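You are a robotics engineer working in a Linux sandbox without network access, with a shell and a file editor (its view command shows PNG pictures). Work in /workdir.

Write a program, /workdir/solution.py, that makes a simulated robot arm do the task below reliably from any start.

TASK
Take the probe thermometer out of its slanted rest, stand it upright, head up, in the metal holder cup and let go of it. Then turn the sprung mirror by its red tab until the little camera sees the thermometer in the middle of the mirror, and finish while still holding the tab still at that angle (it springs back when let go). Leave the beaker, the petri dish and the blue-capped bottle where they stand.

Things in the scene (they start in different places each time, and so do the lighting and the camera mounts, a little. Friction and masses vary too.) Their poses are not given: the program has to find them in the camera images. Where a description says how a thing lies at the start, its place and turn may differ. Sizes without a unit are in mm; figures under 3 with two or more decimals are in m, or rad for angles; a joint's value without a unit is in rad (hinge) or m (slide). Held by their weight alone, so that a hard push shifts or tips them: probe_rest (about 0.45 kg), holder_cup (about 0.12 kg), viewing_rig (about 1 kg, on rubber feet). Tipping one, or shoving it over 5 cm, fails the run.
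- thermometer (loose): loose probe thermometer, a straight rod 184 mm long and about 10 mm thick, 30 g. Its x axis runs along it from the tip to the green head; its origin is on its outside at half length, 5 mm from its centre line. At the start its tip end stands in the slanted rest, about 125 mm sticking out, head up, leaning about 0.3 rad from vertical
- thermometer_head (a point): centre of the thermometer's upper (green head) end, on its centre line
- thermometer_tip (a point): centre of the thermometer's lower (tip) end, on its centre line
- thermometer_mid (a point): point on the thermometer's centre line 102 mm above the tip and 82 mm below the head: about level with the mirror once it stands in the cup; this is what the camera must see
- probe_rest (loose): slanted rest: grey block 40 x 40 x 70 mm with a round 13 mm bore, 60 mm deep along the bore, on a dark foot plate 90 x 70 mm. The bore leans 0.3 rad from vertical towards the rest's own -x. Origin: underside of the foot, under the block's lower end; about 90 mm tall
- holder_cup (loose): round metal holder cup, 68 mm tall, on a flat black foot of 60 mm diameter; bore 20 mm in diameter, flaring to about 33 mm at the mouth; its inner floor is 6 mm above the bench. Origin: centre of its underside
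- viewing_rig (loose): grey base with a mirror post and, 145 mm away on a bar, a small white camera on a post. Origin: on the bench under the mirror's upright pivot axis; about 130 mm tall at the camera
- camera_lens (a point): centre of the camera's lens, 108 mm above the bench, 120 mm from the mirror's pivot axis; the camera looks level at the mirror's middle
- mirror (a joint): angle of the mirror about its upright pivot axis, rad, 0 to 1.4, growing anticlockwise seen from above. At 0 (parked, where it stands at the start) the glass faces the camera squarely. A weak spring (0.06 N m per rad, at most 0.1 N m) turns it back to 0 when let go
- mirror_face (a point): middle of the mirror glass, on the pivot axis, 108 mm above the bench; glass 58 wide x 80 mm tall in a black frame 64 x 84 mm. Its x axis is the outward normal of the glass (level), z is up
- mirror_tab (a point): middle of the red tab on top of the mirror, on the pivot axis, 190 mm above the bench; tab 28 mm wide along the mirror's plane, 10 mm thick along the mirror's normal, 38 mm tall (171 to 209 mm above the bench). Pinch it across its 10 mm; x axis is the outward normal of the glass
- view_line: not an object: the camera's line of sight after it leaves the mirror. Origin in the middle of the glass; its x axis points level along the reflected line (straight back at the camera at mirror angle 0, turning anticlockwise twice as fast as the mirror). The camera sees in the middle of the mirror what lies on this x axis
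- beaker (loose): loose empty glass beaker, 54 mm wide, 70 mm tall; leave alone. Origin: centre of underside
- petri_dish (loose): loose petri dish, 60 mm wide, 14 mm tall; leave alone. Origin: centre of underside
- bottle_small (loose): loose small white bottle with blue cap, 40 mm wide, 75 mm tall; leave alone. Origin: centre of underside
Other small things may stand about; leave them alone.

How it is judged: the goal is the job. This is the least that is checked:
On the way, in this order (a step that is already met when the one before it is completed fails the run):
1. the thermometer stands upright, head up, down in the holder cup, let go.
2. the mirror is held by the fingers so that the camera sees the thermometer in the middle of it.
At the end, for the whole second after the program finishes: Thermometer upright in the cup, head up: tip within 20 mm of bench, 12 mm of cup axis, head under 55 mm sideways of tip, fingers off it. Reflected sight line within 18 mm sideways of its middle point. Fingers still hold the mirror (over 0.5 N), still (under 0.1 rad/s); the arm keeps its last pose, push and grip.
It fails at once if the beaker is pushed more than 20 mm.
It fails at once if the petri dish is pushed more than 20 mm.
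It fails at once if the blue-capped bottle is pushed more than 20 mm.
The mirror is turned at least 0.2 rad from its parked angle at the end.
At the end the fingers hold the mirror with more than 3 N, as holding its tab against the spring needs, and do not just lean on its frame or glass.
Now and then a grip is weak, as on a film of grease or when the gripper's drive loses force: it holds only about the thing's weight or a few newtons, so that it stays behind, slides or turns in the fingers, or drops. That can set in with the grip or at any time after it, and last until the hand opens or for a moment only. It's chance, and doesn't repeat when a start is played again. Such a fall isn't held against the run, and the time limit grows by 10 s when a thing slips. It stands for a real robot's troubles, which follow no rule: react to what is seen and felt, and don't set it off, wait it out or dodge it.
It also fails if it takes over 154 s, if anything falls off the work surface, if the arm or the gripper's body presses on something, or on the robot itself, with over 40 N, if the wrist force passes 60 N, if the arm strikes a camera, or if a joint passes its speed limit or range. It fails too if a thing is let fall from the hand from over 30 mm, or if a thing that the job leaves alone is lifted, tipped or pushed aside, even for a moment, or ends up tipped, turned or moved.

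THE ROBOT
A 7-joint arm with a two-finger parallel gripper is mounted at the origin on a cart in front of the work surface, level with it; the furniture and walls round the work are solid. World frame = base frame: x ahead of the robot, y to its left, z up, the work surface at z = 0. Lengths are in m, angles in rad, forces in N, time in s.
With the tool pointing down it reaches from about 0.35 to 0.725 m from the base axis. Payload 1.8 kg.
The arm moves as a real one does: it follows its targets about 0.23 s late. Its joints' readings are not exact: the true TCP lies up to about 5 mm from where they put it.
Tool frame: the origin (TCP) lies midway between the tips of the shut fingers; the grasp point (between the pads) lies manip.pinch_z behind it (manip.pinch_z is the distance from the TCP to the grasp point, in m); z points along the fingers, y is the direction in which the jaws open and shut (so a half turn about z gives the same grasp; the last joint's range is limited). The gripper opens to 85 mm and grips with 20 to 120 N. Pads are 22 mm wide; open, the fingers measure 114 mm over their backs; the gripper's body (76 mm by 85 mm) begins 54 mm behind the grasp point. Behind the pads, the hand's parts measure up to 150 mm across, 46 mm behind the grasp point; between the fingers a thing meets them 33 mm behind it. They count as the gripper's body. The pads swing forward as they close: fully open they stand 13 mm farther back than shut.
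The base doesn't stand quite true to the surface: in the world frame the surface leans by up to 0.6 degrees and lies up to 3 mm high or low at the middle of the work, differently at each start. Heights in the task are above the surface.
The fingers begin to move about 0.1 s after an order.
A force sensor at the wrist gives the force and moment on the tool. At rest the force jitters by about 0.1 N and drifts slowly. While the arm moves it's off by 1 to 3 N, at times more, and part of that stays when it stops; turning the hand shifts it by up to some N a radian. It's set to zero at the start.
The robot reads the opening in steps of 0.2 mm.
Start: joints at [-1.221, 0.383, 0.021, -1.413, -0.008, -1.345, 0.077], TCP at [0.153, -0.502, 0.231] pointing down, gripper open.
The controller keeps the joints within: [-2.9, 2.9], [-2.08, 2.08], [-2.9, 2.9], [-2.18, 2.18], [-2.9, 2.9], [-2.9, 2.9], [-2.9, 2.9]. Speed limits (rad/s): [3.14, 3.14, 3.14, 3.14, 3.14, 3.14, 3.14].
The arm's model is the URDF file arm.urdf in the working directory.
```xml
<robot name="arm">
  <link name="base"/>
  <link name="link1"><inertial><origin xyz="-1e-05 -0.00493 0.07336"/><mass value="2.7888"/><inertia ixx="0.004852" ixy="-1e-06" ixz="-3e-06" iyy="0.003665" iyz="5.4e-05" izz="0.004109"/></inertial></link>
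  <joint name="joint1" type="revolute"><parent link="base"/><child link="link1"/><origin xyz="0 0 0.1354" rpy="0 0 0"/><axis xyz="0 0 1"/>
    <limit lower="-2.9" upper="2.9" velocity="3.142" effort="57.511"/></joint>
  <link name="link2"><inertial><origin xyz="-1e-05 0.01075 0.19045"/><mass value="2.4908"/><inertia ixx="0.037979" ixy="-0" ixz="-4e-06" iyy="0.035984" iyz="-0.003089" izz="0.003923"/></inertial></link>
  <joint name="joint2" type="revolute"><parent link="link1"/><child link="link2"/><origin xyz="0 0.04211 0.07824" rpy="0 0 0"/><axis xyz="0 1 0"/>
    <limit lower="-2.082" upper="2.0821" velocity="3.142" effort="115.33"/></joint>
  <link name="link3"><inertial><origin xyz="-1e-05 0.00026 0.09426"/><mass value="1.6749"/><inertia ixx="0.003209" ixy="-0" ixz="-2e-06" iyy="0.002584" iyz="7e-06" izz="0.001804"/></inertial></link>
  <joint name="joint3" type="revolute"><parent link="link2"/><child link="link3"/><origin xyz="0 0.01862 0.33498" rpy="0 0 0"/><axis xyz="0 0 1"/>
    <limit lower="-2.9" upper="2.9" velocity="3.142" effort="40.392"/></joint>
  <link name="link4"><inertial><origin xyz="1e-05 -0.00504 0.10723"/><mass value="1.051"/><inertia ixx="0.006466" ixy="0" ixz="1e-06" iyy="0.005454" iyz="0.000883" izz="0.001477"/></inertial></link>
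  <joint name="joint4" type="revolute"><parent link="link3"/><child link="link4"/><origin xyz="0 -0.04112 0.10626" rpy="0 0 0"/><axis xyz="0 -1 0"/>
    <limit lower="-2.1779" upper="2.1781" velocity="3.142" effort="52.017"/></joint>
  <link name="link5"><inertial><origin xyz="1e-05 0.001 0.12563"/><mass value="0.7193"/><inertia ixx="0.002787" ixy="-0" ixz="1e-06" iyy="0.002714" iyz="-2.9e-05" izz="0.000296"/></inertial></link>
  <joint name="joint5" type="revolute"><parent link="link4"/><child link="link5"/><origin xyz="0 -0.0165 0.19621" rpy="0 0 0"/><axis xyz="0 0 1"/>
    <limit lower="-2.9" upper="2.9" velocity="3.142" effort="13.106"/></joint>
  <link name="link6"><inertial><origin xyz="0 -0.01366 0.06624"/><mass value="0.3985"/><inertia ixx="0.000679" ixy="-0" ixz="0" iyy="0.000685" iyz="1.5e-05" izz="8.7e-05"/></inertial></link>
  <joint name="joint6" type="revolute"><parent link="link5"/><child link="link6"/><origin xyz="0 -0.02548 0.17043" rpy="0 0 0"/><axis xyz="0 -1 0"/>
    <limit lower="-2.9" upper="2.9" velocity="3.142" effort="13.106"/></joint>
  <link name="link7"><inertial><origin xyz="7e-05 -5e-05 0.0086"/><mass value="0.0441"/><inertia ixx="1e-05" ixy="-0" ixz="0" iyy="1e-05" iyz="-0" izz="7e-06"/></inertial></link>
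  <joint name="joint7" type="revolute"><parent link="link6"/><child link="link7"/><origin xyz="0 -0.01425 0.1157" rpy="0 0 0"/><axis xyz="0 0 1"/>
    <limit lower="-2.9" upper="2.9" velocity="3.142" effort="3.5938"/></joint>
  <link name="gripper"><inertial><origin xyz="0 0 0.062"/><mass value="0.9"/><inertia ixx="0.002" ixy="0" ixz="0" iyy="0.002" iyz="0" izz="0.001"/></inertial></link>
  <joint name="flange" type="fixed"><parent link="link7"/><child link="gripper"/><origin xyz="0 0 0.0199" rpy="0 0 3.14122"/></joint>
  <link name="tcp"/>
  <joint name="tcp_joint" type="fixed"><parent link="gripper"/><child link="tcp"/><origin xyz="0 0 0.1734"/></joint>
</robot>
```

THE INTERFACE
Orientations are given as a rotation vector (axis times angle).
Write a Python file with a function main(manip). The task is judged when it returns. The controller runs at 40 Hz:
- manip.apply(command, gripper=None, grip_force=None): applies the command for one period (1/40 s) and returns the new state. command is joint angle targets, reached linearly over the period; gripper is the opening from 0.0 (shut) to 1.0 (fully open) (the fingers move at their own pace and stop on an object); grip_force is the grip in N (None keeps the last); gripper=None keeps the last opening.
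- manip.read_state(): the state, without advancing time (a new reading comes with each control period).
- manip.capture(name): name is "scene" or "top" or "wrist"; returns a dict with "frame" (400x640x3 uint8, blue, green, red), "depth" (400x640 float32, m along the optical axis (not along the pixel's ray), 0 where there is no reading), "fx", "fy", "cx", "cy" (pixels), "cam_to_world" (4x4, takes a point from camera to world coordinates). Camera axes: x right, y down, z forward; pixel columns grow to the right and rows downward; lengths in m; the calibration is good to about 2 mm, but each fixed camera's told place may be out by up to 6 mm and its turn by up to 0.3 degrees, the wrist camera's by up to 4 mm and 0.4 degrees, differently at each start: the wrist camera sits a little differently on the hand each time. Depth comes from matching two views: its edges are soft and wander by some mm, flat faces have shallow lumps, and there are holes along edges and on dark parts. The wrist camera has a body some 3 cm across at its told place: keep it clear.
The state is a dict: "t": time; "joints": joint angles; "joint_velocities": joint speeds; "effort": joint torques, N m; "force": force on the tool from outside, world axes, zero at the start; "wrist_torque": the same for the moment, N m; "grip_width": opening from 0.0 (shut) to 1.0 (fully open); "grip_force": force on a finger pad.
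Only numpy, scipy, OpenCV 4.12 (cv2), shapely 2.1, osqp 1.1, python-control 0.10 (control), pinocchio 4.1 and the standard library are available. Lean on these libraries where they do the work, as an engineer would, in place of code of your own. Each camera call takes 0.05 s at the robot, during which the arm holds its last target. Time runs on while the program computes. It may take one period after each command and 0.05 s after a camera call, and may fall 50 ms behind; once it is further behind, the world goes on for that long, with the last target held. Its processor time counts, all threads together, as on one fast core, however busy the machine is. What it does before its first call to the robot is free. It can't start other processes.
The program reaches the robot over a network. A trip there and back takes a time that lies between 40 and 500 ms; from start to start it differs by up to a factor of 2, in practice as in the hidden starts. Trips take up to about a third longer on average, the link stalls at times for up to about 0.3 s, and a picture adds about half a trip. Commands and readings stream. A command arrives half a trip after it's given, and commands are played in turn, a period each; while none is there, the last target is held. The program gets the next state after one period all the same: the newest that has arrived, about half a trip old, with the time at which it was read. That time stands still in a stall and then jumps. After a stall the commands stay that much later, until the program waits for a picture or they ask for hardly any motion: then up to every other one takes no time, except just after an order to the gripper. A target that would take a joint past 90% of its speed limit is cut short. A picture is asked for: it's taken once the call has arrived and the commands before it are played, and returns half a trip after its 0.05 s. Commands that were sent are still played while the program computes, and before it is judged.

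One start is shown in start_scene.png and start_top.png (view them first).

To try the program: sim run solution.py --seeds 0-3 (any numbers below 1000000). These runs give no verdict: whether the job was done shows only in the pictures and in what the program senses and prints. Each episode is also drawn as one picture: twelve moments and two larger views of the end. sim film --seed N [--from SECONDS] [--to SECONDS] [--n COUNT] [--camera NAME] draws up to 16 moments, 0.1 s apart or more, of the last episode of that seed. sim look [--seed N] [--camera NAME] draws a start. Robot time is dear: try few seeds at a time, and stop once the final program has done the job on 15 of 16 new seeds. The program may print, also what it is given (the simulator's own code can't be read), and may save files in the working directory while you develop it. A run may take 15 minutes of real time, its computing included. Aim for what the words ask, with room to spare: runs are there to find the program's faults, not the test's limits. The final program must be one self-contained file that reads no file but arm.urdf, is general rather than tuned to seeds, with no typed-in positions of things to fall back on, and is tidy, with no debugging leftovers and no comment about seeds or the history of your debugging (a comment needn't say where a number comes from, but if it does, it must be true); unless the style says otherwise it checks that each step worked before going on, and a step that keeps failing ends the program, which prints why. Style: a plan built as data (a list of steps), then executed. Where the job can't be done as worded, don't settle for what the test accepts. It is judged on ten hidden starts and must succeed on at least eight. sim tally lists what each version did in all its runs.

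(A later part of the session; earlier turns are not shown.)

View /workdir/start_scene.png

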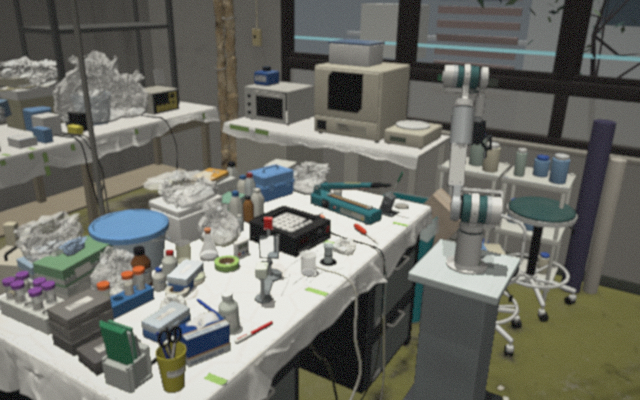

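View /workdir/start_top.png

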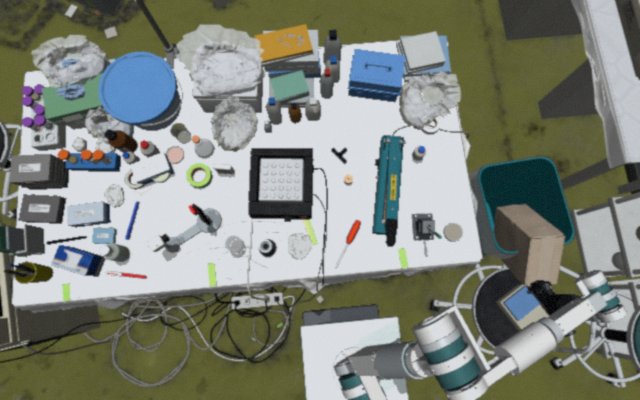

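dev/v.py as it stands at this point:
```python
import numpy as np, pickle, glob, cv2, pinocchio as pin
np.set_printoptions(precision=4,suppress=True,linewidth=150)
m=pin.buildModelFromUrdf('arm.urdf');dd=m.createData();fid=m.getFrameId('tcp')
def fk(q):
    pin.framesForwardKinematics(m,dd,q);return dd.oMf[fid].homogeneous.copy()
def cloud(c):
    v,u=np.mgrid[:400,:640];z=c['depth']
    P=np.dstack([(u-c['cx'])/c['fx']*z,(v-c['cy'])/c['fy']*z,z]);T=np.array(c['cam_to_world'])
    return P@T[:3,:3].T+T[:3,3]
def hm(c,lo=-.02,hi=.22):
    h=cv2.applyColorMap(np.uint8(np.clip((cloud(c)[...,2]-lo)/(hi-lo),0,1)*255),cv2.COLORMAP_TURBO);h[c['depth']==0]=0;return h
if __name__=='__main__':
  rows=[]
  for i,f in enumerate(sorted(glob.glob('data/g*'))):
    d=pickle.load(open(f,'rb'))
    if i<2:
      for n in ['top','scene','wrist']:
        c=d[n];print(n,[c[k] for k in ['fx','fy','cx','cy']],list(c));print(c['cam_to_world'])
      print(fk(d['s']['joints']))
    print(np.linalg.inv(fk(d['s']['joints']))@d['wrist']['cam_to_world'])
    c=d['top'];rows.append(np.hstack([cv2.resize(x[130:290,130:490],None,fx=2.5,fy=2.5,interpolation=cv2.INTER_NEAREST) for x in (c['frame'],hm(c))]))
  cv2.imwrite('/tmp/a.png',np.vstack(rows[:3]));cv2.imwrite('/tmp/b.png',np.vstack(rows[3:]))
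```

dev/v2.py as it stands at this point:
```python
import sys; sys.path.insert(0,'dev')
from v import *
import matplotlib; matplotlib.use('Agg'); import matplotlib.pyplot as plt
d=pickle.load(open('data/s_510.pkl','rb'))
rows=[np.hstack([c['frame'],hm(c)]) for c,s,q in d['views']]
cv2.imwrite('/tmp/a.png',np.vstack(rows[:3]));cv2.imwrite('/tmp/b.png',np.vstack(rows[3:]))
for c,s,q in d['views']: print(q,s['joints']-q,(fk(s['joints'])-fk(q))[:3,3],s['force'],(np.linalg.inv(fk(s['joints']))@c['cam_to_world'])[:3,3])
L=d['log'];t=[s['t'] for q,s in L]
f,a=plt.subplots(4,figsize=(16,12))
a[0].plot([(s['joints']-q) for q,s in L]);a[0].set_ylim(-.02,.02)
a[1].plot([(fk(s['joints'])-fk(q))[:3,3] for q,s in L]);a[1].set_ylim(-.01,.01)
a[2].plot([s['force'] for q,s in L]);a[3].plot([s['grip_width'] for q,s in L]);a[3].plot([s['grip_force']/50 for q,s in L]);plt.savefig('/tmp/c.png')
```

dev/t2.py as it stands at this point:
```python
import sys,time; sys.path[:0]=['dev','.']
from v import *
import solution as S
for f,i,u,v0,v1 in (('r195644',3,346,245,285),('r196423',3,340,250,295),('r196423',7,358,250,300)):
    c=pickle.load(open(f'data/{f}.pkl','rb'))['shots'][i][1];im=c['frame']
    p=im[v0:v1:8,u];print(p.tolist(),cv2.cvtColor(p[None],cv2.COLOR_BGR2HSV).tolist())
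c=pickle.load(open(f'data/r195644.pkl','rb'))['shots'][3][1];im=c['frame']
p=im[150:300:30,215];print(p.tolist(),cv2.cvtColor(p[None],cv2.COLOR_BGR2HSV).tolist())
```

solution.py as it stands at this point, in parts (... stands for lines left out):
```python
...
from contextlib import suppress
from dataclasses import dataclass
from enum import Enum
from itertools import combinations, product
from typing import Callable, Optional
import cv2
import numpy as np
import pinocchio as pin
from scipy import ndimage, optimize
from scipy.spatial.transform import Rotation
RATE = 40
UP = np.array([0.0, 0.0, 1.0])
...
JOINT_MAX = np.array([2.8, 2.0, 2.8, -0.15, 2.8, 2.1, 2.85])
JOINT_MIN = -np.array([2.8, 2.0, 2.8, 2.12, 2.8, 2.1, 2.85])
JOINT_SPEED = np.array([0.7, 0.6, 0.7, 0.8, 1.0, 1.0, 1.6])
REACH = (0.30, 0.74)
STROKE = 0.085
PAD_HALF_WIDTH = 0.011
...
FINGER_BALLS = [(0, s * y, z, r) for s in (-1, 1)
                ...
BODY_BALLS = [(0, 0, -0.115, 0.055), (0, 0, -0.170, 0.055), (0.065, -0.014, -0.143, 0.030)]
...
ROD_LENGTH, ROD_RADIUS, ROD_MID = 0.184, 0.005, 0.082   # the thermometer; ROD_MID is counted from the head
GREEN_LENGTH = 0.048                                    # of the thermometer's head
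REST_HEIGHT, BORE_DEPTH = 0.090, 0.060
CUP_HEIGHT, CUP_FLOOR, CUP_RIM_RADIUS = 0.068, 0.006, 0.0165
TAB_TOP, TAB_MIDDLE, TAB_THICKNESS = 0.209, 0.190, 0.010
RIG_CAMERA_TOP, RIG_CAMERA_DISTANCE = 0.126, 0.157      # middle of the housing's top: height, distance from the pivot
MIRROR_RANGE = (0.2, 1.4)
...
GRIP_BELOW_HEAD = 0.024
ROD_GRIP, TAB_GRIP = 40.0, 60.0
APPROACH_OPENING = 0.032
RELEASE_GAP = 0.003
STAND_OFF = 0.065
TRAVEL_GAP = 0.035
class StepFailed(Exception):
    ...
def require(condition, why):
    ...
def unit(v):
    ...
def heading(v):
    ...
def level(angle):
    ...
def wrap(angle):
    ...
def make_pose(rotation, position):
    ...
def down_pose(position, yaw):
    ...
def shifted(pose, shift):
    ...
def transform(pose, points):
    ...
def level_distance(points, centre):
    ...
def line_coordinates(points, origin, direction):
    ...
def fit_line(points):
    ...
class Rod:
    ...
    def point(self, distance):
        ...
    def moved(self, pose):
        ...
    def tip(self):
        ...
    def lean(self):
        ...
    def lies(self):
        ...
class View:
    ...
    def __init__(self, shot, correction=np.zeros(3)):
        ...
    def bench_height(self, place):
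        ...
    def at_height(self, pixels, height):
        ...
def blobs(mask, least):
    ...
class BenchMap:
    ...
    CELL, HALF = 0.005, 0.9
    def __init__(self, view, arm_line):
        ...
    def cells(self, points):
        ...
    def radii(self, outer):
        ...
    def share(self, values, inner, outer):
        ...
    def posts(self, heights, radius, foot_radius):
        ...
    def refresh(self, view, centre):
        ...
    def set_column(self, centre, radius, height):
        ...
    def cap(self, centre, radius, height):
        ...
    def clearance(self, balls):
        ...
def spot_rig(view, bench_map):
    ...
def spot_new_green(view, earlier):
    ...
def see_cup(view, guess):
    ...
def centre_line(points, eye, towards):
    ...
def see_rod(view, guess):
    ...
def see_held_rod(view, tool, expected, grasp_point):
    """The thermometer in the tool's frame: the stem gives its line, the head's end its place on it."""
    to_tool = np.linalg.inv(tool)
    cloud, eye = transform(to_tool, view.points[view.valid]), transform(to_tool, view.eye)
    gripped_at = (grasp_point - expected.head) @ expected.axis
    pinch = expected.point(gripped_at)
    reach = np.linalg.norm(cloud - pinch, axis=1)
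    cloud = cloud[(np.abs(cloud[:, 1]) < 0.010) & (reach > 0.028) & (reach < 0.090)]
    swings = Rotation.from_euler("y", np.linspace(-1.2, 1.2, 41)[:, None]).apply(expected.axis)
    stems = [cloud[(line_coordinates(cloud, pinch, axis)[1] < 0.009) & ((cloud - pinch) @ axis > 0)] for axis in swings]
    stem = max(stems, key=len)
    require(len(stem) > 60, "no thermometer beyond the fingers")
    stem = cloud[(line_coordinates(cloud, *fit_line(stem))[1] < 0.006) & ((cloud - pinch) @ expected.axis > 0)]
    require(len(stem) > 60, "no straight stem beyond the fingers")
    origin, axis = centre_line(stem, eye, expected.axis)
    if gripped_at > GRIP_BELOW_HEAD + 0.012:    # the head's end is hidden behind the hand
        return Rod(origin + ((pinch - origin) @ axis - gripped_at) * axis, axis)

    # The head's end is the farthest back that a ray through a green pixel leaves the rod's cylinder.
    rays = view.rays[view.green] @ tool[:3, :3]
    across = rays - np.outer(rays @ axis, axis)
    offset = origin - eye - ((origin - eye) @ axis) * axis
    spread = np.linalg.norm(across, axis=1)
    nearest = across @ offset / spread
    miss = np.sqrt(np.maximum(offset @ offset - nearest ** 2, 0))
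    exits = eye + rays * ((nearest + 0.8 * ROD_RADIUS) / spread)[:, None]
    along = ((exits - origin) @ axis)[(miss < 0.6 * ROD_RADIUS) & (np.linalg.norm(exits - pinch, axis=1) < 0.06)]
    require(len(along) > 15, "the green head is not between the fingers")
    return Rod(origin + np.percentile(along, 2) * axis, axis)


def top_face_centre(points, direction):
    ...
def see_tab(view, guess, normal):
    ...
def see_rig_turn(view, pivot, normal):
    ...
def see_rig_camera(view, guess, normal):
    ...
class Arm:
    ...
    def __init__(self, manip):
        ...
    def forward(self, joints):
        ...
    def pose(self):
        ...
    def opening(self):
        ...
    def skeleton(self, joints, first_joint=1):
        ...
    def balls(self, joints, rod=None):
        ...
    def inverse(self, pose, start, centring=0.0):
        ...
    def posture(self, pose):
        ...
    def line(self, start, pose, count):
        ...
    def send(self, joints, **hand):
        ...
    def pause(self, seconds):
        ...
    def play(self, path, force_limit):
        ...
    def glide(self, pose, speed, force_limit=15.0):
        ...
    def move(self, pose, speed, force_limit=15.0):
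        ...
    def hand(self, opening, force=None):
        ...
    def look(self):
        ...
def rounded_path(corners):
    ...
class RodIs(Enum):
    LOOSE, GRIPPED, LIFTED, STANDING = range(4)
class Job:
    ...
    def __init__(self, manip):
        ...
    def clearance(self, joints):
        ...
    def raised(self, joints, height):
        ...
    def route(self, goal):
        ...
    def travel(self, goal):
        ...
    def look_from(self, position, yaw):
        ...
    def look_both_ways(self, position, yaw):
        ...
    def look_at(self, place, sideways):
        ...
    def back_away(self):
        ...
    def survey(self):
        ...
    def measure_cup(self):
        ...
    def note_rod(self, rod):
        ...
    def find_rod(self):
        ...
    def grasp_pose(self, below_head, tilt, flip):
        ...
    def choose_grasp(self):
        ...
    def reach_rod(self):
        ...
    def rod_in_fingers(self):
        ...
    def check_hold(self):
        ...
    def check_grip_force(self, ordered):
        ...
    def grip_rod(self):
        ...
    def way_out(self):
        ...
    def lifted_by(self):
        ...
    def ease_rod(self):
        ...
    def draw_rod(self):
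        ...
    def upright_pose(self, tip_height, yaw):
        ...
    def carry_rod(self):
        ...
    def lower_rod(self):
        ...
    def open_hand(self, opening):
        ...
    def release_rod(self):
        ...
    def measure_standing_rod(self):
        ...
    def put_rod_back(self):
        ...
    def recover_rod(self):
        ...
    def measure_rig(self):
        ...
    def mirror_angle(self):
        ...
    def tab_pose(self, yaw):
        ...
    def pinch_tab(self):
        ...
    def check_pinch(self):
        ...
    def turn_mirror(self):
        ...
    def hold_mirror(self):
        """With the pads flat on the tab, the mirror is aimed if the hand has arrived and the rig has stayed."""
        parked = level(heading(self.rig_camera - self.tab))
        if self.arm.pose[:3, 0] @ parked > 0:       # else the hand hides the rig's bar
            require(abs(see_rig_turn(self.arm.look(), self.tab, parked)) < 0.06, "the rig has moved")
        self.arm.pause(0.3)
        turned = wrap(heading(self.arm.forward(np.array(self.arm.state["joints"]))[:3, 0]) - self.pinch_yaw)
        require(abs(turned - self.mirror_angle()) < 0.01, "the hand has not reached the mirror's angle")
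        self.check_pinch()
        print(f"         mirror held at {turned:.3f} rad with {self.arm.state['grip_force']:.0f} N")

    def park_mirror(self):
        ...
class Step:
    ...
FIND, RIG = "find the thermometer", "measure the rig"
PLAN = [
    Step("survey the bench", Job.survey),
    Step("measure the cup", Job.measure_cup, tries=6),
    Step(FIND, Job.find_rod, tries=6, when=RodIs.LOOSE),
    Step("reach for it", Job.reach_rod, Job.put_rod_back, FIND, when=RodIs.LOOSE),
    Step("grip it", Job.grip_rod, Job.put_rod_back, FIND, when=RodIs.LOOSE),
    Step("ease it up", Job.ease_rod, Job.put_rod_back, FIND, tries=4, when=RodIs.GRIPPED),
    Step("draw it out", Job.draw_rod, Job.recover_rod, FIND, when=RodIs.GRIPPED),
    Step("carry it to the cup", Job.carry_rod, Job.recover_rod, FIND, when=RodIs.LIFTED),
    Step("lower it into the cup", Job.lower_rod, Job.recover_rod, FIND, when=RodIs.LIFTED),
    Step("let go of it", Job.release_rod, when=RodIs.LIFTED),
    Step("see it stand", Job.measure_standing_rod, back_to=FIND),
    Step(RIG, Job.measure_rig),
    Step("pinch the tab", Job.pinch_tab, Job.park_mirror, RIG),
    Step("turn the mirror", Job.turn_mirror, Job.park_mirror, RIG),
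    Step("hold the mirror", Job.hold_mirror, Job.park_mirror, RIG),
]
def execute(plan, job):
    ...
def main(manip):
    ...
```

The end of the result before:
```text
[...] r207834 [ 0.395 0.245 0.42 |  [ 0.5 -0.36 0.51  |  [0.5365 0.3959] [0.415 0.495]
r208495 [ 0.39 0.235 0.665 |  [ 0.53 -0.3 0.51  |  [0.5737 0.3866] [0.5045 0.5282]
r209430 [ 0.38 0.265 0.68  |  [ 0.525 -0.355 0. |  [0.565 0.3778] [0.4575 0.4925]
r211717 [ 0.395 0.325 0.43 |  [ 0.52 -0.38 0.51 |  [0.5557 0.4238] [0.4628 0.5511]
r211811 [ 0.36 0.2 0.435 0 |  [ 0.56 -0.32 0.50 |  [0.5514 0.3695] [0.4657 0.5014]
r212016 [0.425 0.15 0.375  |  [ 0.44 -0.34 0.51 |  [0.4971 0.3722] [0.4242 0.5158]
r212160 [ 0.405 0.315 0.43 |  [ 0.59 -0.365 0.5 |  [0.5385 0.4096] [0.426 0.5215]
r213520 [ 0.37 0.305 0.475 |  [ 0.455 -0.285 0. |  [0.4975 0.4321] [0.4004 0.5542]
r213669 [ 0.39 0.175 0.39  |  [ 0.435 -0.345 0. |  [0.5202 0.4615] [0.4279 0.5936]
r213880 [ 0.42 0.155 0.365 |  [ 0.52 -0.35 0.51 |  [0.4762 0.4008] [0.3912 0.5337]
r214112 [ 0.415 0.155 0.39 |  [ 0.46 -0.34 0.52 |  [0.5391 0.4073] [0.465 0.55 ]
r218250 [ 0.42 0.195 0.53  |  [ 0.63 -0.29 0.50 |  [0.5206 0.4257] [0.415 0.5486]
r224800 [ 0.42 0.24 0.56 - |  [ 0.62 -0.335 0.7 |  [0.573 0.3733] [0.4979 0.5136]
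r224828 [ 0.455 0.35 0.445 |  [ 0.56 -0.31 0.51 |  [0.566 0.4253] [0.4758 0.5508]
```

```bash
cd /workdir; python3 - <<'E'
exec(open('dev/ed.py').read())
rep("    # The head's end is the farthest back that a ray through a green pixel leaves the rod's cylinder.","    # The head's end is the farthest back that a ray through a green pixel cuts the rod's surface.")
rep("    exits = eye + rays * ((nearest + 0.8 * ROD_RADIUS) / spread)[:, None]","    cuts = eye + rays * ((nearest - 0.8 * ROD_RADIUS * np.sign(-rays @ axis)) / spread)[:, None]")
s=s.replace("(exits - ","(cuts - ")
save()
E
grep -n -B3 -A4 "cuts =" solution.py; OMP_NUM_THREADS=1 python3 dev/t5.py | tail -11
```

```text
375-    spread = np.linalg.norm(across, axis=1)
376-    nearest = across @ offset / spread
377-    miss = np.sqrt(np.maximum(offset @ offset - nearest ** 2, 0))
378:    cuts = eye + rays * ((nearest - 0.8 * ROD_RADIUS * np.sign(-rays @ axis)) / spread)[:, None]
379-    along = ((cuts - origin) @ axis)[(miss < 0.6 * ROD_RADIUS) & (np.linalg.norm(cuts - pinch, axis=1) < 0.06)]
380-    require(len(along) > 15, "the green head is not between the fingers")
381-    return Rod(origin + np.percentile(along, 2) * axis, axis)
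382-
r214112 [201.9 202. ] [-40.9 -21.2 -40.5 -39.5 -41.1 -41.8 -41. ] [397.8 164.4 109.4 398.2 163.8 107.5]
r218250 [200.3 200.1] [-42.3 -41.  -41.3 -42.2] [nan nan]
r224800 [199.4 191.1 199.7] [-52.3 -51.6 -50.6 -51.6 -52.1] [418.5 265.3 109.8 418.4 264.5 108. ]
r224828 [192.1 193. ] [-41.3 -40.8 -40.7 -41.  -41.8] [450.3 362.  103.7 451.2 362.5 103.1]
[-23.8   1.   -7.1]
[-23.7   0.6  -7.3]
[-23.7   0.7  -7.6]
[-24.1   0.9  -7.7]
800 [32.9 47.7]
1215 [37.4 49.2]
1052 [32.1 42.5]
```

```bash
cd /workdir; sed -i 's/(nearest - 0.8 \* ROD_RADIUS \* np.sign(-rays @ axis))/(nearest + 0.8 * ROD_RADIUS * np.sign(rays @ axis))/' solution.py; wc -l solution.py; awk 'length>120' solution.py; md5sum solution.py; sim run solution.py --seeds 200-207 > data/f2.txt; grep -E "^seed.*(ran|stop)|peaks|fail|Giving|Done|Trace|Error" data/f2.txt | cut -c1-150
```

```text
982 solution.py
87475e743accebbfab36c0bfdb02d688  solution.py
seed 200: ran (70.44 s, 0.39 s of it while the program computed)
  peaks (forces smoothed over 0.04 s; joint_speed as a share of its limit): {'wrist_N': 7.86, 'joint_speed': 0.52}
    Done: the thermometer stands in the cup and the mirror is held on it.
seed 201: ran (66.58 s, 0.44 s of it while the program computed)
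  peaks (forces smoothed over 0.04 s; joint_speed as a share of its limit): {'wrist_N': 8.53, 'joint_speed': 0.52}
    Done: the thermometer stands in the cup and the mirror is held on it.
seed 202: ran (62.84 s, 0.39 s of it while the program computed)
  peaks (forces smoothed over 0.04 s; joint_speed as a share of its limit): {'wrist_N': 8.81, 'joint_speed': 0.52}
    Done: the thermometer stands in the cup and the mirror is held on it.
seed 203: ran (69.25 s, 0.37 s of it while the program computed)
  peaks (forces smoothed over 0.04 s; joint_speed as a share of its limit): {'wrist_N': 8.27, 'joint_speed': 0.52}
    Done: the thermometer stands in the cup and the mirror is held on it.
seed 204: ran (61.53 s, 0.52 s of it while the program computed)
  peaks (forces smoothed over 0.04 s; joint_speed as a share of its limit): {'wrist_N': 9.01, 'joint_speed': 0.52}
    Done: the thermometer stands in the cup and the mirror is held on it.
seed 205: ran (60.85 s, 0.53 s of it while the program computed)
  peaks (forces smoothed over 0.04 s; joint_speed as a share of its limit): {'wrist_N': 8.16, 'joint_speed': 0.52}
    Done: the thermometer stands in the cup and the mirror is held on it.
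seed 206: ran (86.58 s, 0.57 s of it while the program computed)
  peaks (forces smoothed over 0.04 s; joint_speed as a share of its limit): {'wrist_N': 2.87, 'joint_speed': 0.52}
    'grip it' failed: the grip is weak
    Done: the thermometer stands in the cup and the mirror is held on it.
seed 207: ran (69.45 s, 0.5 s of it while the program computed)
  peaks (forces smoothed over 0.04 s; joint_speed as a share of its limit): {'wrist_N': 8.9, 'joint_speed': 0.52}
    Done: the thermometer stands in the cup and the mirror is held on it.
```

```bash
cd /workdir; sim run solution.py --seeds 208-215 > data/f3.txt; grep -E "^seed.*(ran|stop)|peaks|fail|Giving|Done|Trace|Error" data/f3.txt | cut -c1-150; grep -h "mirror held" data/f2.txt data/f3.txt | tr -s ' ' | tr '\n' ';'; python3 - <<'E'
import cv2,numpy as np,glob
ims=[]
for s in range(200,216):
    im=cv2.imread(sorted(glob.glob(f'pics/film_*_{s}.png'))[-1]);t=im[675:,600:][150:340,90:340];w=im[675:,:600]
    x=np.hstack([cv2.resize(w,(213,228)),cv2.resize(t,(280,228),interpolation=cv2.INTER_CUBIC)]);cv2.putText(x,str(s),(5,20),0,.7,(0,0,255),2);ims.append(x)
cv2.imwrite('/tmp/a.png',np.vstack([np.hstack(ims[i:i+4]) for i in range(0,16,4)]))
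E
sim tally | tail -30
```

View /tmp/a.png

```text
seed 208: ran (75.05 s, 0.69 s of it while the program computed)
  peaks (forces smoothed over 0.04 s; joint_speed as a share of its limit): {'wrist_N': 2.4, 'joint_speed': 0.52}
    'grip it' failed: the grip is weak
    Done: the thermometer stands in the cup and the mirror is held on it.
seed 209: ran (79.09 s, 0.6 s of it while the program computed)
  peaks (forces smoothed over 0.04 s; joint_speed as a share of its limit): {'wrist_N': 2.93, 'joint_speed': 0.52}
    'grip it' failed: the grip is weak
    Done: the thermometer stands in the cup and the mirror is held on it.
seed 210: ran (61.85 s, 0.52 s of it while the program computed)
  peaks (forces smoothed over 0.04 s; joint_speed as a share of its limit): {'wrist_N': 8.22, 'joint_speed': 0.52}
    Done: the thermometer stands in the cup and the mirror is held on it.
seed 211: ran (67.33 s, 0.52 s of it while the program computed)
  peaks (forces smoothed over 0.04 s; joint_speed as a share of its limit): {'wrist_N': 9.08, 'joint_speed': 0.52}
    Done: the thermometer stands in the cup and the mirror is held on it.
seed 212: ran (65.85 s, 0.44 s of it while the program computed)
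  peaks (forces smoothed over 0.04 s; joint_speed as a share of its limit): {'wrist_N': 5.21, 'joint_speed': 0.52}
    Done: the thermometer stands in the cup and the mirror is held on it.
seed 213: ran (62.55 s, 0.48 s of it while the program computed)
  peaks (forces smoothed over 0.04 s; joint_speed as a share of its limit): {'wrist_N': 8.13, 'joint_speed': 0.52}
    Done: the thermometer stands in the cup and the mirror is held on it.
seed 214: ran (68.79 s, 0.41 s of it while the program computed)
  peaks (forces smoothed over 0.04 s; joint_speed as a share of its limit): {'wrist_N': 8.67, 'joint_speed': 0.52}
    Done: the thermometer stands in the cup and the mirror is held on it.
seed 215: ran (61.56 s, 0.37 s of it while the program computed)
  peaks (forces smoothed over 0.04 s; joint_speed as a share of its limit): {'wrist_N': 8.95, 'joint_speed': 0.52}
    Done: the thermometer stands in the cup and the mirror is held on it.
 mirror held at 0.438 rad with 61 N; mirror held at 0.767 rad with 61 N; mirror held at 0.927 rad with 61 N; mirror held at 1.134 rad with 61 N; mirror held at 1.053 rad with 61 N; mirror held at 0.559 rad with 61 N; mirror held at 0.564 rad with 59 N; mirror held at 0.798 rad with 61 N; mirror held at 0.878 rad with 60 N; mirror held at 0.787 rad with 60 N; mirror held at 0.742 rad with 61 N; mirror held at 1.112 rad with 61 N; mirror held at 0.686 rad with 60 N; mirror held at 1.024 rad with 61 N; mirror held at 0.850 rad with 61 N; mirror held at 0.753 rad with 61 N;version 1, dev/grab.py: 6 runs, on seeds 0-5; peak wrist force 1 N, highest fall 0 mm, largest shift of a thing to be left alone 0 mm
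version 2, dev/survey.py: 2 runs, on seeds 1-2; peak wrist force 2 N, highest fall 0 mm, largest shift of a thing to be left alone 0 mm
version 3, dev/rec.py: 16 runs, on seeds 1-2,6-9,20-27,102,106; peak wrist force 11 N, highest fall 2 mm, largest shift of a thing to be left alone 3 mm
version 4, dev/drop.py: 4 runs, on seeds 10-13; peak wrist force 42 N, highest fall 164 mm, largest shift of a thing to be left alone 3 mm
version 5, dev/drop.py: 4 runs, on seeds 14-17; peak wrist force 16 N, highest fall 135 mm, largest shift of a thing to be left alone 3 mm
version 6, dev/weak.py: 1 runs, on seeds 1; peak wrist force 10 N, highest fall 20 mm, largest shift of a thing to be left alone 2 mm
version 7, solution.py: 8 runs, on seeds 100-107; peak wrist force 32 N, highest fall 1 mm, largest shift of a thing to be left alone 3 mm
version 8, solution.py as it stands: 16 runs, on seeds 200-215; peak wrist force 9 N, highest fall 3 mm, largest shift of a thing to be left alone 3 mm
```

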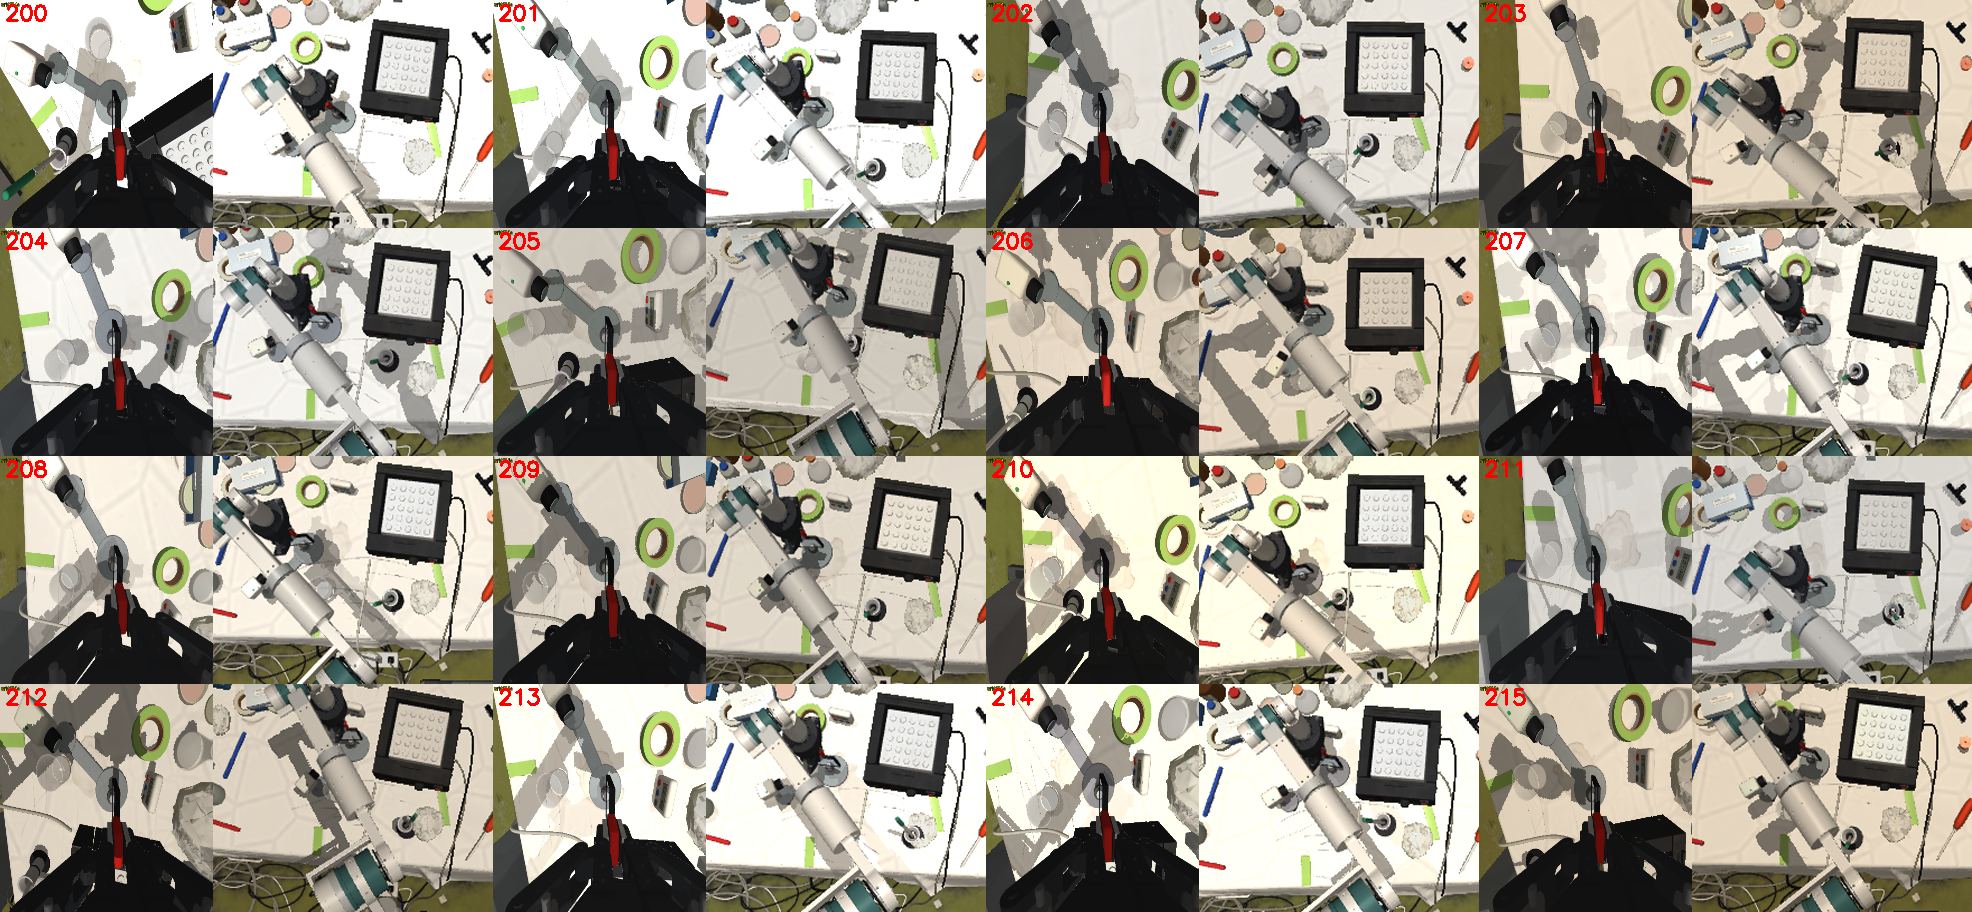

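```bash
cd /workdir; python3 - <<'E'
import sys; sys.path[:0]=['dev','.']
from v import *
import solution as S
np.set_printoptions(precision=1)
# rest: centroid of the block's upper part in the pictures at grip / eased / drawn
for f in sorted(glob.glob('data/r2*')):
    d=pickle.load(open(f,'rb'));out=[]
    for n,c,s,q in d['shots']:
        if n=='wrist' and 20<s['grip_force']<50 and fk(q)[1,3]<-.15 and len(out)<3:
            v=S.View(c);T=fk(q)
            if not out: ctr=T[:3,3]+T[:3,2]*(T[2,3]-.083)/-T[2,2];ax=S.unit(T[:3,0]*[1,1,0]);ay=np.cross(S.UP,ax);z0=v.bench_height(ctr)
            p=v.points[v.valid];k=(S.level_distance(p,ctr)<.04)&(p[:,2]>z0+.07)&(p[:,2]<z0+.095);p=p[k]-ctr
            out.append(1000*np.r_[np.percentile(p@ax,97),np.percentile(p@ay,[3,97]).mean()])
    print(f[5:12],[o-out[0] for o in out[1:]])
ims=[]
for f in ('r208495','r207834','r207699','r209430'):
    d=pickle.load(open(f'data/{f}.pkl','rb'));t=[c['frame'] for n,c,s,q in d['shots'] if n=='top']
    ims.append(np.hstack([cv2.resize(x[120:300,130:490],None,fx=2,fy=2) for x in (t[1],np.uint8(np.clip(cv2.absdiff(t[0],t[1])*4.,0,255)))]))
cv2.imwrite('/tmp/a.png',np.vstack(ims))
E
sed -n 1,345p solution.py
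```

View /tmp/a.png

```text
r200298 [array([-3.8, -0.2]), array([-2.9,  0.3])]
r200430 [array([-1.4,  0. ]), array([-1.2,  0.2])]
r200463 [array([-2.6, -0.3]), array([-2. ,  0.2])]
r200468 [array([-3.4, -1.3]), array([-2.3, -0.2])]
r202442 [array([-3.5, -0.7]), array([-3.,  0.])]
r202563 [array([-2.6, -1.1]), array([-3. ,  0.4])]
r202585 [array([-2. , -0.5]), array([-1.9,  0.2])]
r202815 [array([-3. , -1.6]), array([-3.6, -2.3])]
r207699 [array([-3.1,  0.2]), array([-3.4,  0.8])]
r207834 [array([-2.2, -1.8]), array([-2.7, -1. ])]
r208495 [array([-2.7,  1. ]), array([-2.7,  1.4])]
r209430 [array([-2.4, -0.3]), array([-2.9,  0. ])]
r211717 [array([-2.6,  0.5]), array([-3.4,  0.9])]
r211811 [array([-2.3,  1.6]), array([-2.5,  2. ])]
r212016 [array([-2. ,  1.6]), array([-1.2,  1.1])]
r212160 [array([-2.2, -1.2]), array([-2.7, -0.2])]
r213520 [array([-3.2,  1.2]), array([-2.3,  2.2])]
r213669 [array([-2.4,  2.3]), array([-1.3,  2.3])]
r213880 [array([-3.2, -2.2]), array([-2.6, -1.4])]
r214112 [array([-3.4, -0. ]), array([-3.2,  0.6])]
r218250 [array([-2.3,  0.2]), array([-2.8,  1.3])]
r224800 [array([-1.3,  0.4]), array([-1.7,  0.7])]
r224828 [array([-2.5, -1.4]), array([-2., -1.])]
"""Stand the probe thermometer in the holder cup, then hold the mirror so that the rig's camera sees it.

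The job is the list PLAN at the end of this file. Each step acts and checks its result; when a check
fails, the step's remedy is run and the plan goes back to an earlier step. The top camera gives rough
places and a height map, the wrist camera gives the measurements that the arm acts on.
Lengths are in m, angles in rad, forces in N.
"""
from contextlib import suppress
from dataclasses import dataclass
from enum import Enum
from itertools import combinations, product
from typing import Callable, Optional

import cv2
import numpy as np
import pinocchio as pin
from scipy import ndimage, optimize
from scipy.spatial.transform import Rotation

RATE = 40
UP = np.array([0.0, 0.0, 1.0])

# Arm and hand
JOINT_MAX = np.array([2.8, 2.0, 2.8, -0.15, 2.8, 2.1, 2.85])
JOINT_MIN = -np.array([2.8, 2.0, 2.8, 2.12, 2.8, 2.1, 2.85])
JOINT_SPEED = np.array([0.7, 0.6, 0.7, 0.8, 1.0, 1.0, 1.6])
REACH = (0.30, 0.74)
STROKE = 0.085
PAD_HALF_WIDTH = 0.011
# Balls (x, y, z, radius) in the tool's frame that cover the partly open fingers, the body and the camera
FINGER_BALLS = [(0, s * y, z, r) for s in (-1, 1)
                for y, z, r in ((0.022, -0.014, 0.012), (0.032, -0.040, 0.012), (0.047, -0.072, 0.030))]
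BODY_BALLS = [(0, 0, -0.115, 0.055), (0, 0, -0.170, 0.055), (0.065, -0.014, -0.143, 0.030)]

# Things
ROD_LENGTH, ROD_RADIUS, ROD_MID = 0.184, 0.005, 0.082   # the thermometer; ROD_MID is counted from the head
GREEN_LENGTH = 0.048                                    # of the thermometer's head
REST_HEIGHT, BORE_DEPTH = 0.090, 0.060
CUP_HEIGHT, CUP_FLOOR, CUP_RIM_RADIUS = 0.068, 0.006, 0.0165
TAB_TOP, TAB_MIDDLE, TAB_THICKNESS = 0.209, 0.190, 0.010
RIG_CAMERA_TOP, RIG_CAMERA_DISTANCE = 0.126, 0.157      # middle of the housing's top: height, distance from the pivot
MIRROR_RANGE = (0.2, 1.4)

# Choices
GRIP_BELOW_HEAD = 0.024
ROD_GRIP, TAB_GRIP = 40.0, 60.0
APPROACH_OPENING = 0.032
RELEASE_GAP = 0.003
STAND_OFF = 0.065
TRAVEL_GAP = 0.035


class StepFailed(Exception):
    """A step's check found that it did not work."""


def require(condition, why):
    if not condition:
        raise StepFailed(why)


# ---------------------------------------------------------------- geometry

def unit(v):
    return v / np.linalg.norm(v)


def heading(v):
    return np.arctan2(v[1], v[0])


def level(angle):
    return np.array([np.cos(angle), np.sin(angle), 0.0])


def wrap(angle):
    return (angle + np.pi) % (2 * np.pi) - np.pi


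def make_pose(rotation, position):
    pose = np.eye(4)
    pose[:3, :3], pose[:3, 3] = rotation, position
    return pose


def down_pose(position, yaw):
    """Tool pointing down, its x axis (the wrist camera's side) heading along yaw."""
    return make_pose(Rotation.from_euler("ZX", [yaw, np.pi]).as_matrix(), position)


def shifted(pose, shift):
    return make_pose(pose[:3, :3], pose[:3, 3] + shift)


def transform(pose, points):
    return points @ pose[:3, :3].T + pose[:3, 3]


def level_distance(points, centre):
    return np.linalg.norm(points[..., :2] - centre[:2], axis=-1)


def line_coordinates(points, origin, direction):
    """Distance of the points along the line and away from it."""
    along = (points - origin) @ direction
    return along, np.linalg.norm(points - origin - along[..., None] * direction, axis=-1)


def fit_line(points):
    """Point and direction of a line through the points, with little weight on strays."""
    line = cv2.fitLine(np.float32(points * 1000), cv2.DIST_FAIR, 0, 0.01, 0.001).ravel().astype(float)
    return line[3:] / 1000, line[:3]


@dataclass
class Rod:
    """The thermometer's centre line: its head end and the direction from there to the tip."""
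    head: np.ndarray
    axis: np.ndarray

    def point(self, distance):
        return self.head + np.multiply.outer(distance, self.axis)

    def moved(self, pose):
        return Rod(transform(pose, self.head), pose[:3, :3] @ self.axis)

    @property
    def tip(self):
        return self.point(ROD_LENGTH)

    @property
    def lean(self):
        return np.arccos(np.clip(-self.axis[2], -1, 1))

    @property
    def lies(self):
        return self.lean > 1.0


# ---------------------------------------------------------------- seeing

class View:
    """One picture, with a world point and colour classes for each pixel."""

    def __init__(self, shot, correction=np.zeros(3)):
        depth = shot["depth"]
        camera = np.asarray(shot["cam_to_world"])
        rows, columns = np.indices(depth.shape)
        rays = np.dstack([(columns - shot["cx"]) / shot["fx"], (rows - shot["cy"]) / shot["fy"],
                          np.ones(depth.shape)])
        self.eye = camera[:3, 3] + correction
        self.rays = rays @ camera[:3, :3].T
        self.points = self.eye + self.rays * depth[..., None]
        self.valid = depth > 0
        # Glare washes colours out but leaves their hue, so the hue decides and little chroma is asked for.
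        frame = cv2.GaussianBlur(shot["frame"], (3, 3), 0.6)
        hue, _, self.brightness = cv2.split(cv2.cvtColor(frame, cv2.COLOR_BGR2HSV))
        blue, green, red = cv2.split(frame)
        chroma = self.brightness - cv2.min(cv2.min(blue, green), red)
        self.red = ((hue < 9) | (hue > 171)) & (chroma > 22) & (chroma > 0.2 * self.brightness)
        self.faint_green = (hue > 48) & (hue < 85) & (chroma > 4) & (chroma > 0.04 * self.brightness)
        self.green = self.faint_green & (chroma > 8) & (chroma > 0.1 * self.brightness)

    def bench_height(self, place):
        heights = self.points[self.valid & (level_distance(self.points, place) < 0.13), 2]
        heights = heights[np.abs(heights) < 0.02]
        require(len(heights) > 500, "the bench is not in view")
        middle = np.median(heights)
        return np.median(heights[np.abs(heights - middle) < 0.004])

    def at_height(self, pixels, height):
        """Where the pixels' mean ray meets a level plane."""
        ray = self.rays[pixels].mean(axis=0)
        return self.eye + ray * (height - self.eye[2]) / ray[2]


def blobs(mask, least):
    """The mask's connected patches of at least `least` pixels, largest first."""
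    count, labels, stats, _ = cv2.connectedComponentsWithStats(mask.astype(np.uint8))
    order = sorted(range(1, count), key=lambda i: -stats[i, cv2.CC_STAT_AREA])
    return [labels == i for i in order if stats[i, cv2.CC_STAT_AREA] >= least]


class BenchMap:
    """Heights and brightness on a level grid, made from the top camera's picture."""
    CELL, HALF = 0.005, 0.9

    def __init__(self, view, arm_line):
        size = round(2 * self.HALF / self.CELL)
        keep = view.valid & (np.abs(view.points[..., :2]).max(axis=-1) < self.HALF - self.CELL)
        keep &= view.points[..., 2] > -0.03
        points, brightness = view.points[keep], view.brightness[keep]
        off_arm = np.min([np.linalg.norm(points - p, axis=1) for p in arm_line], axis=0) > 0.15
        points, brightness = points[off_arm], brightness[off_arm]
        bench = (np.abs(points[:, 2]) < 0.012) & (level_distance(points, np.zeros(2)) > 0.3)
        design = np.c_[points[:, :2], np.ones(len(points))]
        plane = np.linalg.lstsq(design[bench], points[bench, 2], rcond=None)[0]
        heights = points[:, 2] - design @ plane
        order = np.argsort(heights)
        cells = self.cells(points[order])
        self.height, self.darkness = np.full((size, size), np.nan), np.zeros((size, size))
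        self.height[cells] = heights[order]
        self.darkness[cells] = np.maximum(1 - brightness[order] / np.median(brightness[bench]), 0)
        self.places = np.dstack(np.indices((size, size))) * self.CELL - self.HALF
        self.solid = np.nan_to_num(self.height, nan=-0.3)
        self.grown = {}

    def cells(self, points):
        index = np.round((points[..., :2] + self.HALF) / self.CELL).astype(int)
        index = np.clip(index, 0, round(2 * self.HALF / self.CELL) - 1)
        return index[..., 0], index[..., 1]

    def radii(self, outer):
        n = int(outer / self.CELL)
        return np.hypot(*np.mgrid[-n:n + 1, -n:n + 1]) * self.CELL

    def share(self, values, inner, outer):
        """Mean of the values over the seen cells in a ring round each cell."""
        radii = self.radii(outer)
        ring = np.float32((radii >= inner) & (radii <= outer))
        seen = cv2.filter2D(np.float32(np.isfinite(self.height)), -1, ring)
        return cv2.filter2D(np.float32(values), -1, ring) / np.maximum(seen, 0.5 * ring.sum())

    def posts(self, heights, radius, foot_radius):
        """Places of free-standing things of this size, likeliest first; a dark foot counts for them."""
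        score = (self.share((self.height > heights[0]) & (self.height < heights[1]), 0, radius)
                 * self.share(self.height < 0.038, foot_radius - 0.005, foot_radius + 0.007) ** 3
                 * self.share(self.height < heights[1], 0, foot_radius - 0.005) ** 6
                 * (self.share(self.darkness ** 3, 0, foot_radius) + 0.04))
        away = level_distance(self.places, np.zeros(2))
        score[(away < REACH[0]) | (away > REACH[1])] = 0
        places = []
        while len(places) < 5 and score.max() > 0.002:
            places.append(np.r_[self.places.reshape(-1, 2)[score.argmax()], 0.0])
            score[level_distance(self.places, places[-1]) < 0.05] = 0
        return places

    def refresh(self, view, centre):
        """Take the heights round a place from a wrist picture, leaving out the hand and its blurred edge."""
        hand = view.valid & (np.linalg.norm(view.points - view.eye, axis=-1) < 0.19)
        keep = view.valid & ~ndimage.binary_dilation(hand, iterations=8) & (level_distance(view.points, centre) < 0.2)
        points = view.points[keep]
        points = points[np.argsort(points[:, 2])]
        self.solid[self.cells(points)] = points[:, 2]
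        self.grown.clear()

    def set_column(self, centre, radius, height):
        self.solid[level_distance(self.places, centre) < radius] = height
        self.grown.clear()

    def cap(self, centre, radius, height):
        inside = level_distance(self.places, centre) < radius
        self.solid[inside] = np.minimum(self.solid[inside], height)
        self.grown.clear()

    def clearance(self, balls):
        """Height of each ball (x, y, z, radius) over what stands on the bench."""
        gaps = np.empty(balls.shape[:-1])
        for radius in np.unique(balls[..., 3]):
            if radius not in self.grown:
                radii = self.radii(radius)
                dome = np.sqrt(np.maximum(radius ** 2 - radii ** 2, 0))
                self.grown[radius] = ndimage.grey_dilation(self.solid, footprint=radii <= radius, structure=dome)
            these = balls[..., 3] == radius
            gaps[these] = balls[these][:, 2] - self.grown[radius][self.cells(balls[these])]
        return gaps


def spot_rig(view, bench_map):
    """Rough places of the tab and the rig's camera: a red patch on a tall thing, and a low box beside it."""
    box = bench_map.share(np.abs(bench_map.height - RIG_CAMERA_TOP + 0.004) < 0.012, 0, 0.015)
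    box *= bench_map.share(bench_map.height < 0.05, 0.04, 0.05)
    found = []
    for patch in blobs(view.red, 6):
        tab = view.at_height(patch, TAB_MIDDLE + 0.005)
        if np.hypot(*tab[:2]) > REACH[1] + 0.02:
            continue
        away = level_distance(bench_map.places, tab)
        near_box = box * (np.abs(away - RIG_CAMERA_DISTANCE) < 0.025)
        if np.sum((away < 0.035) & (bench_map.height > 0.115)) >= 2 and near_box.max() > 0.3:
            camera = bench_map.places[near_box > 0.9 * near_box.max()].mean(axis=0)
            found.append((near_box.max(), tab, np.r_[camera, RIG_CAMERA_TOP]))
    require(found, "the mirror rig is not in the top picture")
    return max(found, key=lambda item: item[0])[1:]


def spot_new_green(view, earlier):
    """Places within reach where something green shows that was not in the earlier picture."""
    fresh = view.green & ~ndimage.binary_dilation(earlier.green, iterations=1) & view.valid
    places = [np.median(view.points[patch], axis=0) for patch in blobs(fresh, 3)]
    return [p for p in places if np.hypot(*p[:2]) < REACH[1] + 0.05 and -0.02 < p[2] < 0.25][:3]


def see_cup(view, guess):
    """Centre of the cup's underside, from a circle fitted to its rim."""
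    bench = view.bench_height(guess)
    height = view.points[..., 2] - bench
    rim = view.points[view.valid & (np.abs(height - CUP_HEIGHT + 0.002) < 0.005)][:, :2]
    centre = guess[:2]
    for gate in (0.032, 0.024, 0.022):
        near = rim[level_distance(rim, centre) < gate]
        require(len(near) > 60, "no cup rim where the cup should be")
        fit = optimize.least_squares(lambda c: level_distance(near, c) - CUP_RIM_RADIUS,
                                     np.median(near, axis=0), loss="cauchy", f_scale=0.002)
        centre = fit.x
    sectors = np.unique(np.floor(heading((near - centre).T) * 6 / np.pi))
    require(np.median(np.abs(fit.fun)) < 0.003 and len(sectors) >= 9, "the rim is not the cup's")
    return np.r_[centre, bench]


def centre_line(points, eye, towards):
    """Line through the middle of the rod, given points on the side of it that faces the camera."""
    origin, axis = fit_line(points)
    axis *= np.sign(axis @ towards)
    sight = origin - eye
    return origin + 0.7 * ROD_RADIUS * unit(sight - (sight @ axis) * axis), axis


def see_rod(view, guess):
    """The free thermometer near a place: the green head gives a line, which is followed along the stem."""
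    near = view.valid & (level_distance(view.points, guess) < 0.13)
    near &= (view.points[..., 2] > view.bench_height(guess) + 0.003) & (view.points[..., 2] < 0.225)
    cloud = view.points[near]
    patches = blobs(view.green & near, 15)[:5]
    pairs = [first | second for first, second in combinations(patches[:3], 2)]
    for patch in patches + blobs(view.faint_green & near, 30)[:4] + pairs:
        green = view.points[patch]
        origin, axis = fit_line(green)
        along, away = line_coordinates(green, origin, axis)
        if np.median(away) > ROD_RADIUS or (away < 0.006).sum() < 25:
            continue
        low, high = np.percentile(along[away < 0.006], [1, 99])
        if not 0.025 < high - low < GREEN_LENGTH + 0.035:
            continue
        along, away = line_coordinates(cloud, origin, axis)
        ahead, behind = (np.sum((away < 0.006) & (s > 0.005) & (s < 0.05)) for s in (along - high, low - along))
        head, axis = (origin + low * axis, axis) if ahead > behind else (origin + high * axis, -axis)
        for length in (0.07, 0.09, 0.105):
            along, away = line_coordinates(cloud, head, axis)
            inside = (away < 0.007) & (along > 0.004) & (along < length)
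            origin, direction = fit_line(cloud[inside])
            axis = direction * np.sign(direction @ axis)
            head = origin + ((head - origin) @ axis) * axis
        if np.sum(along[inside] > GREEN_LENGTH + 0.015) < 15:
            continue
```

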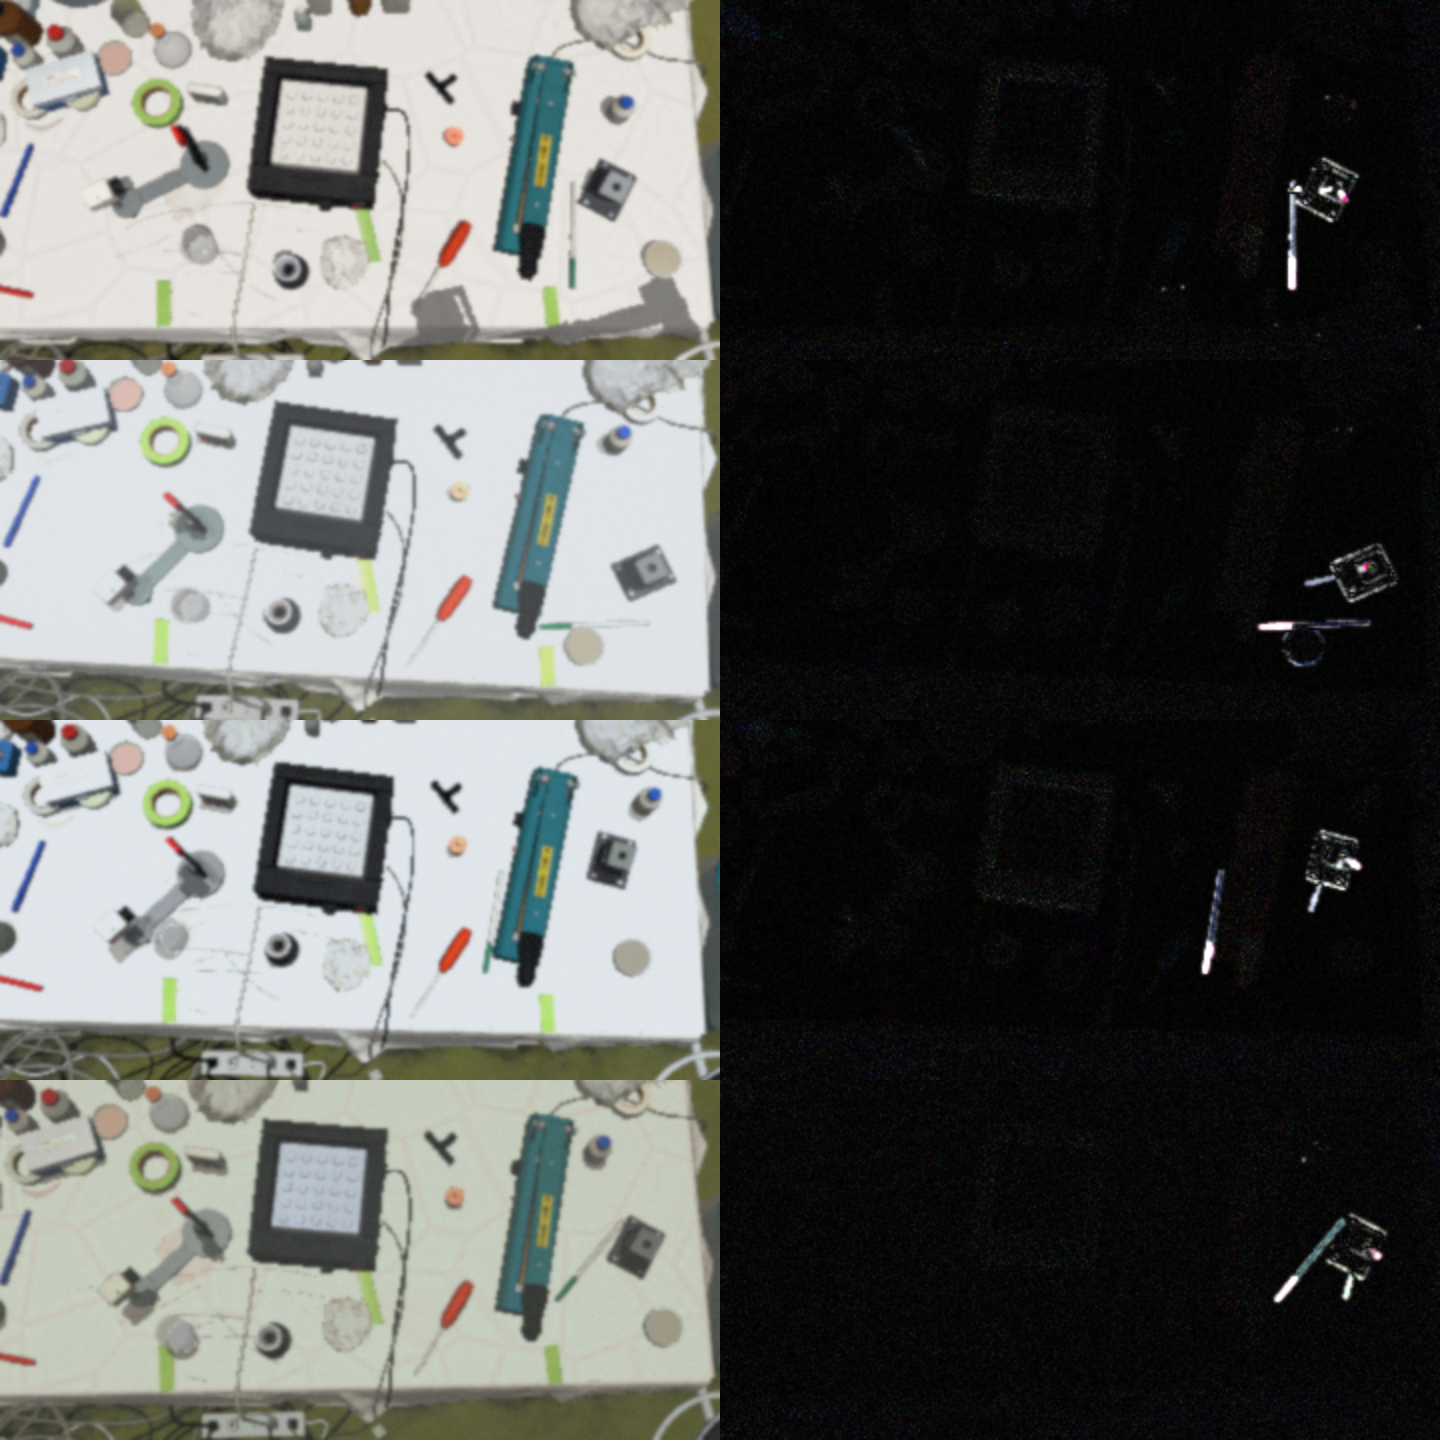

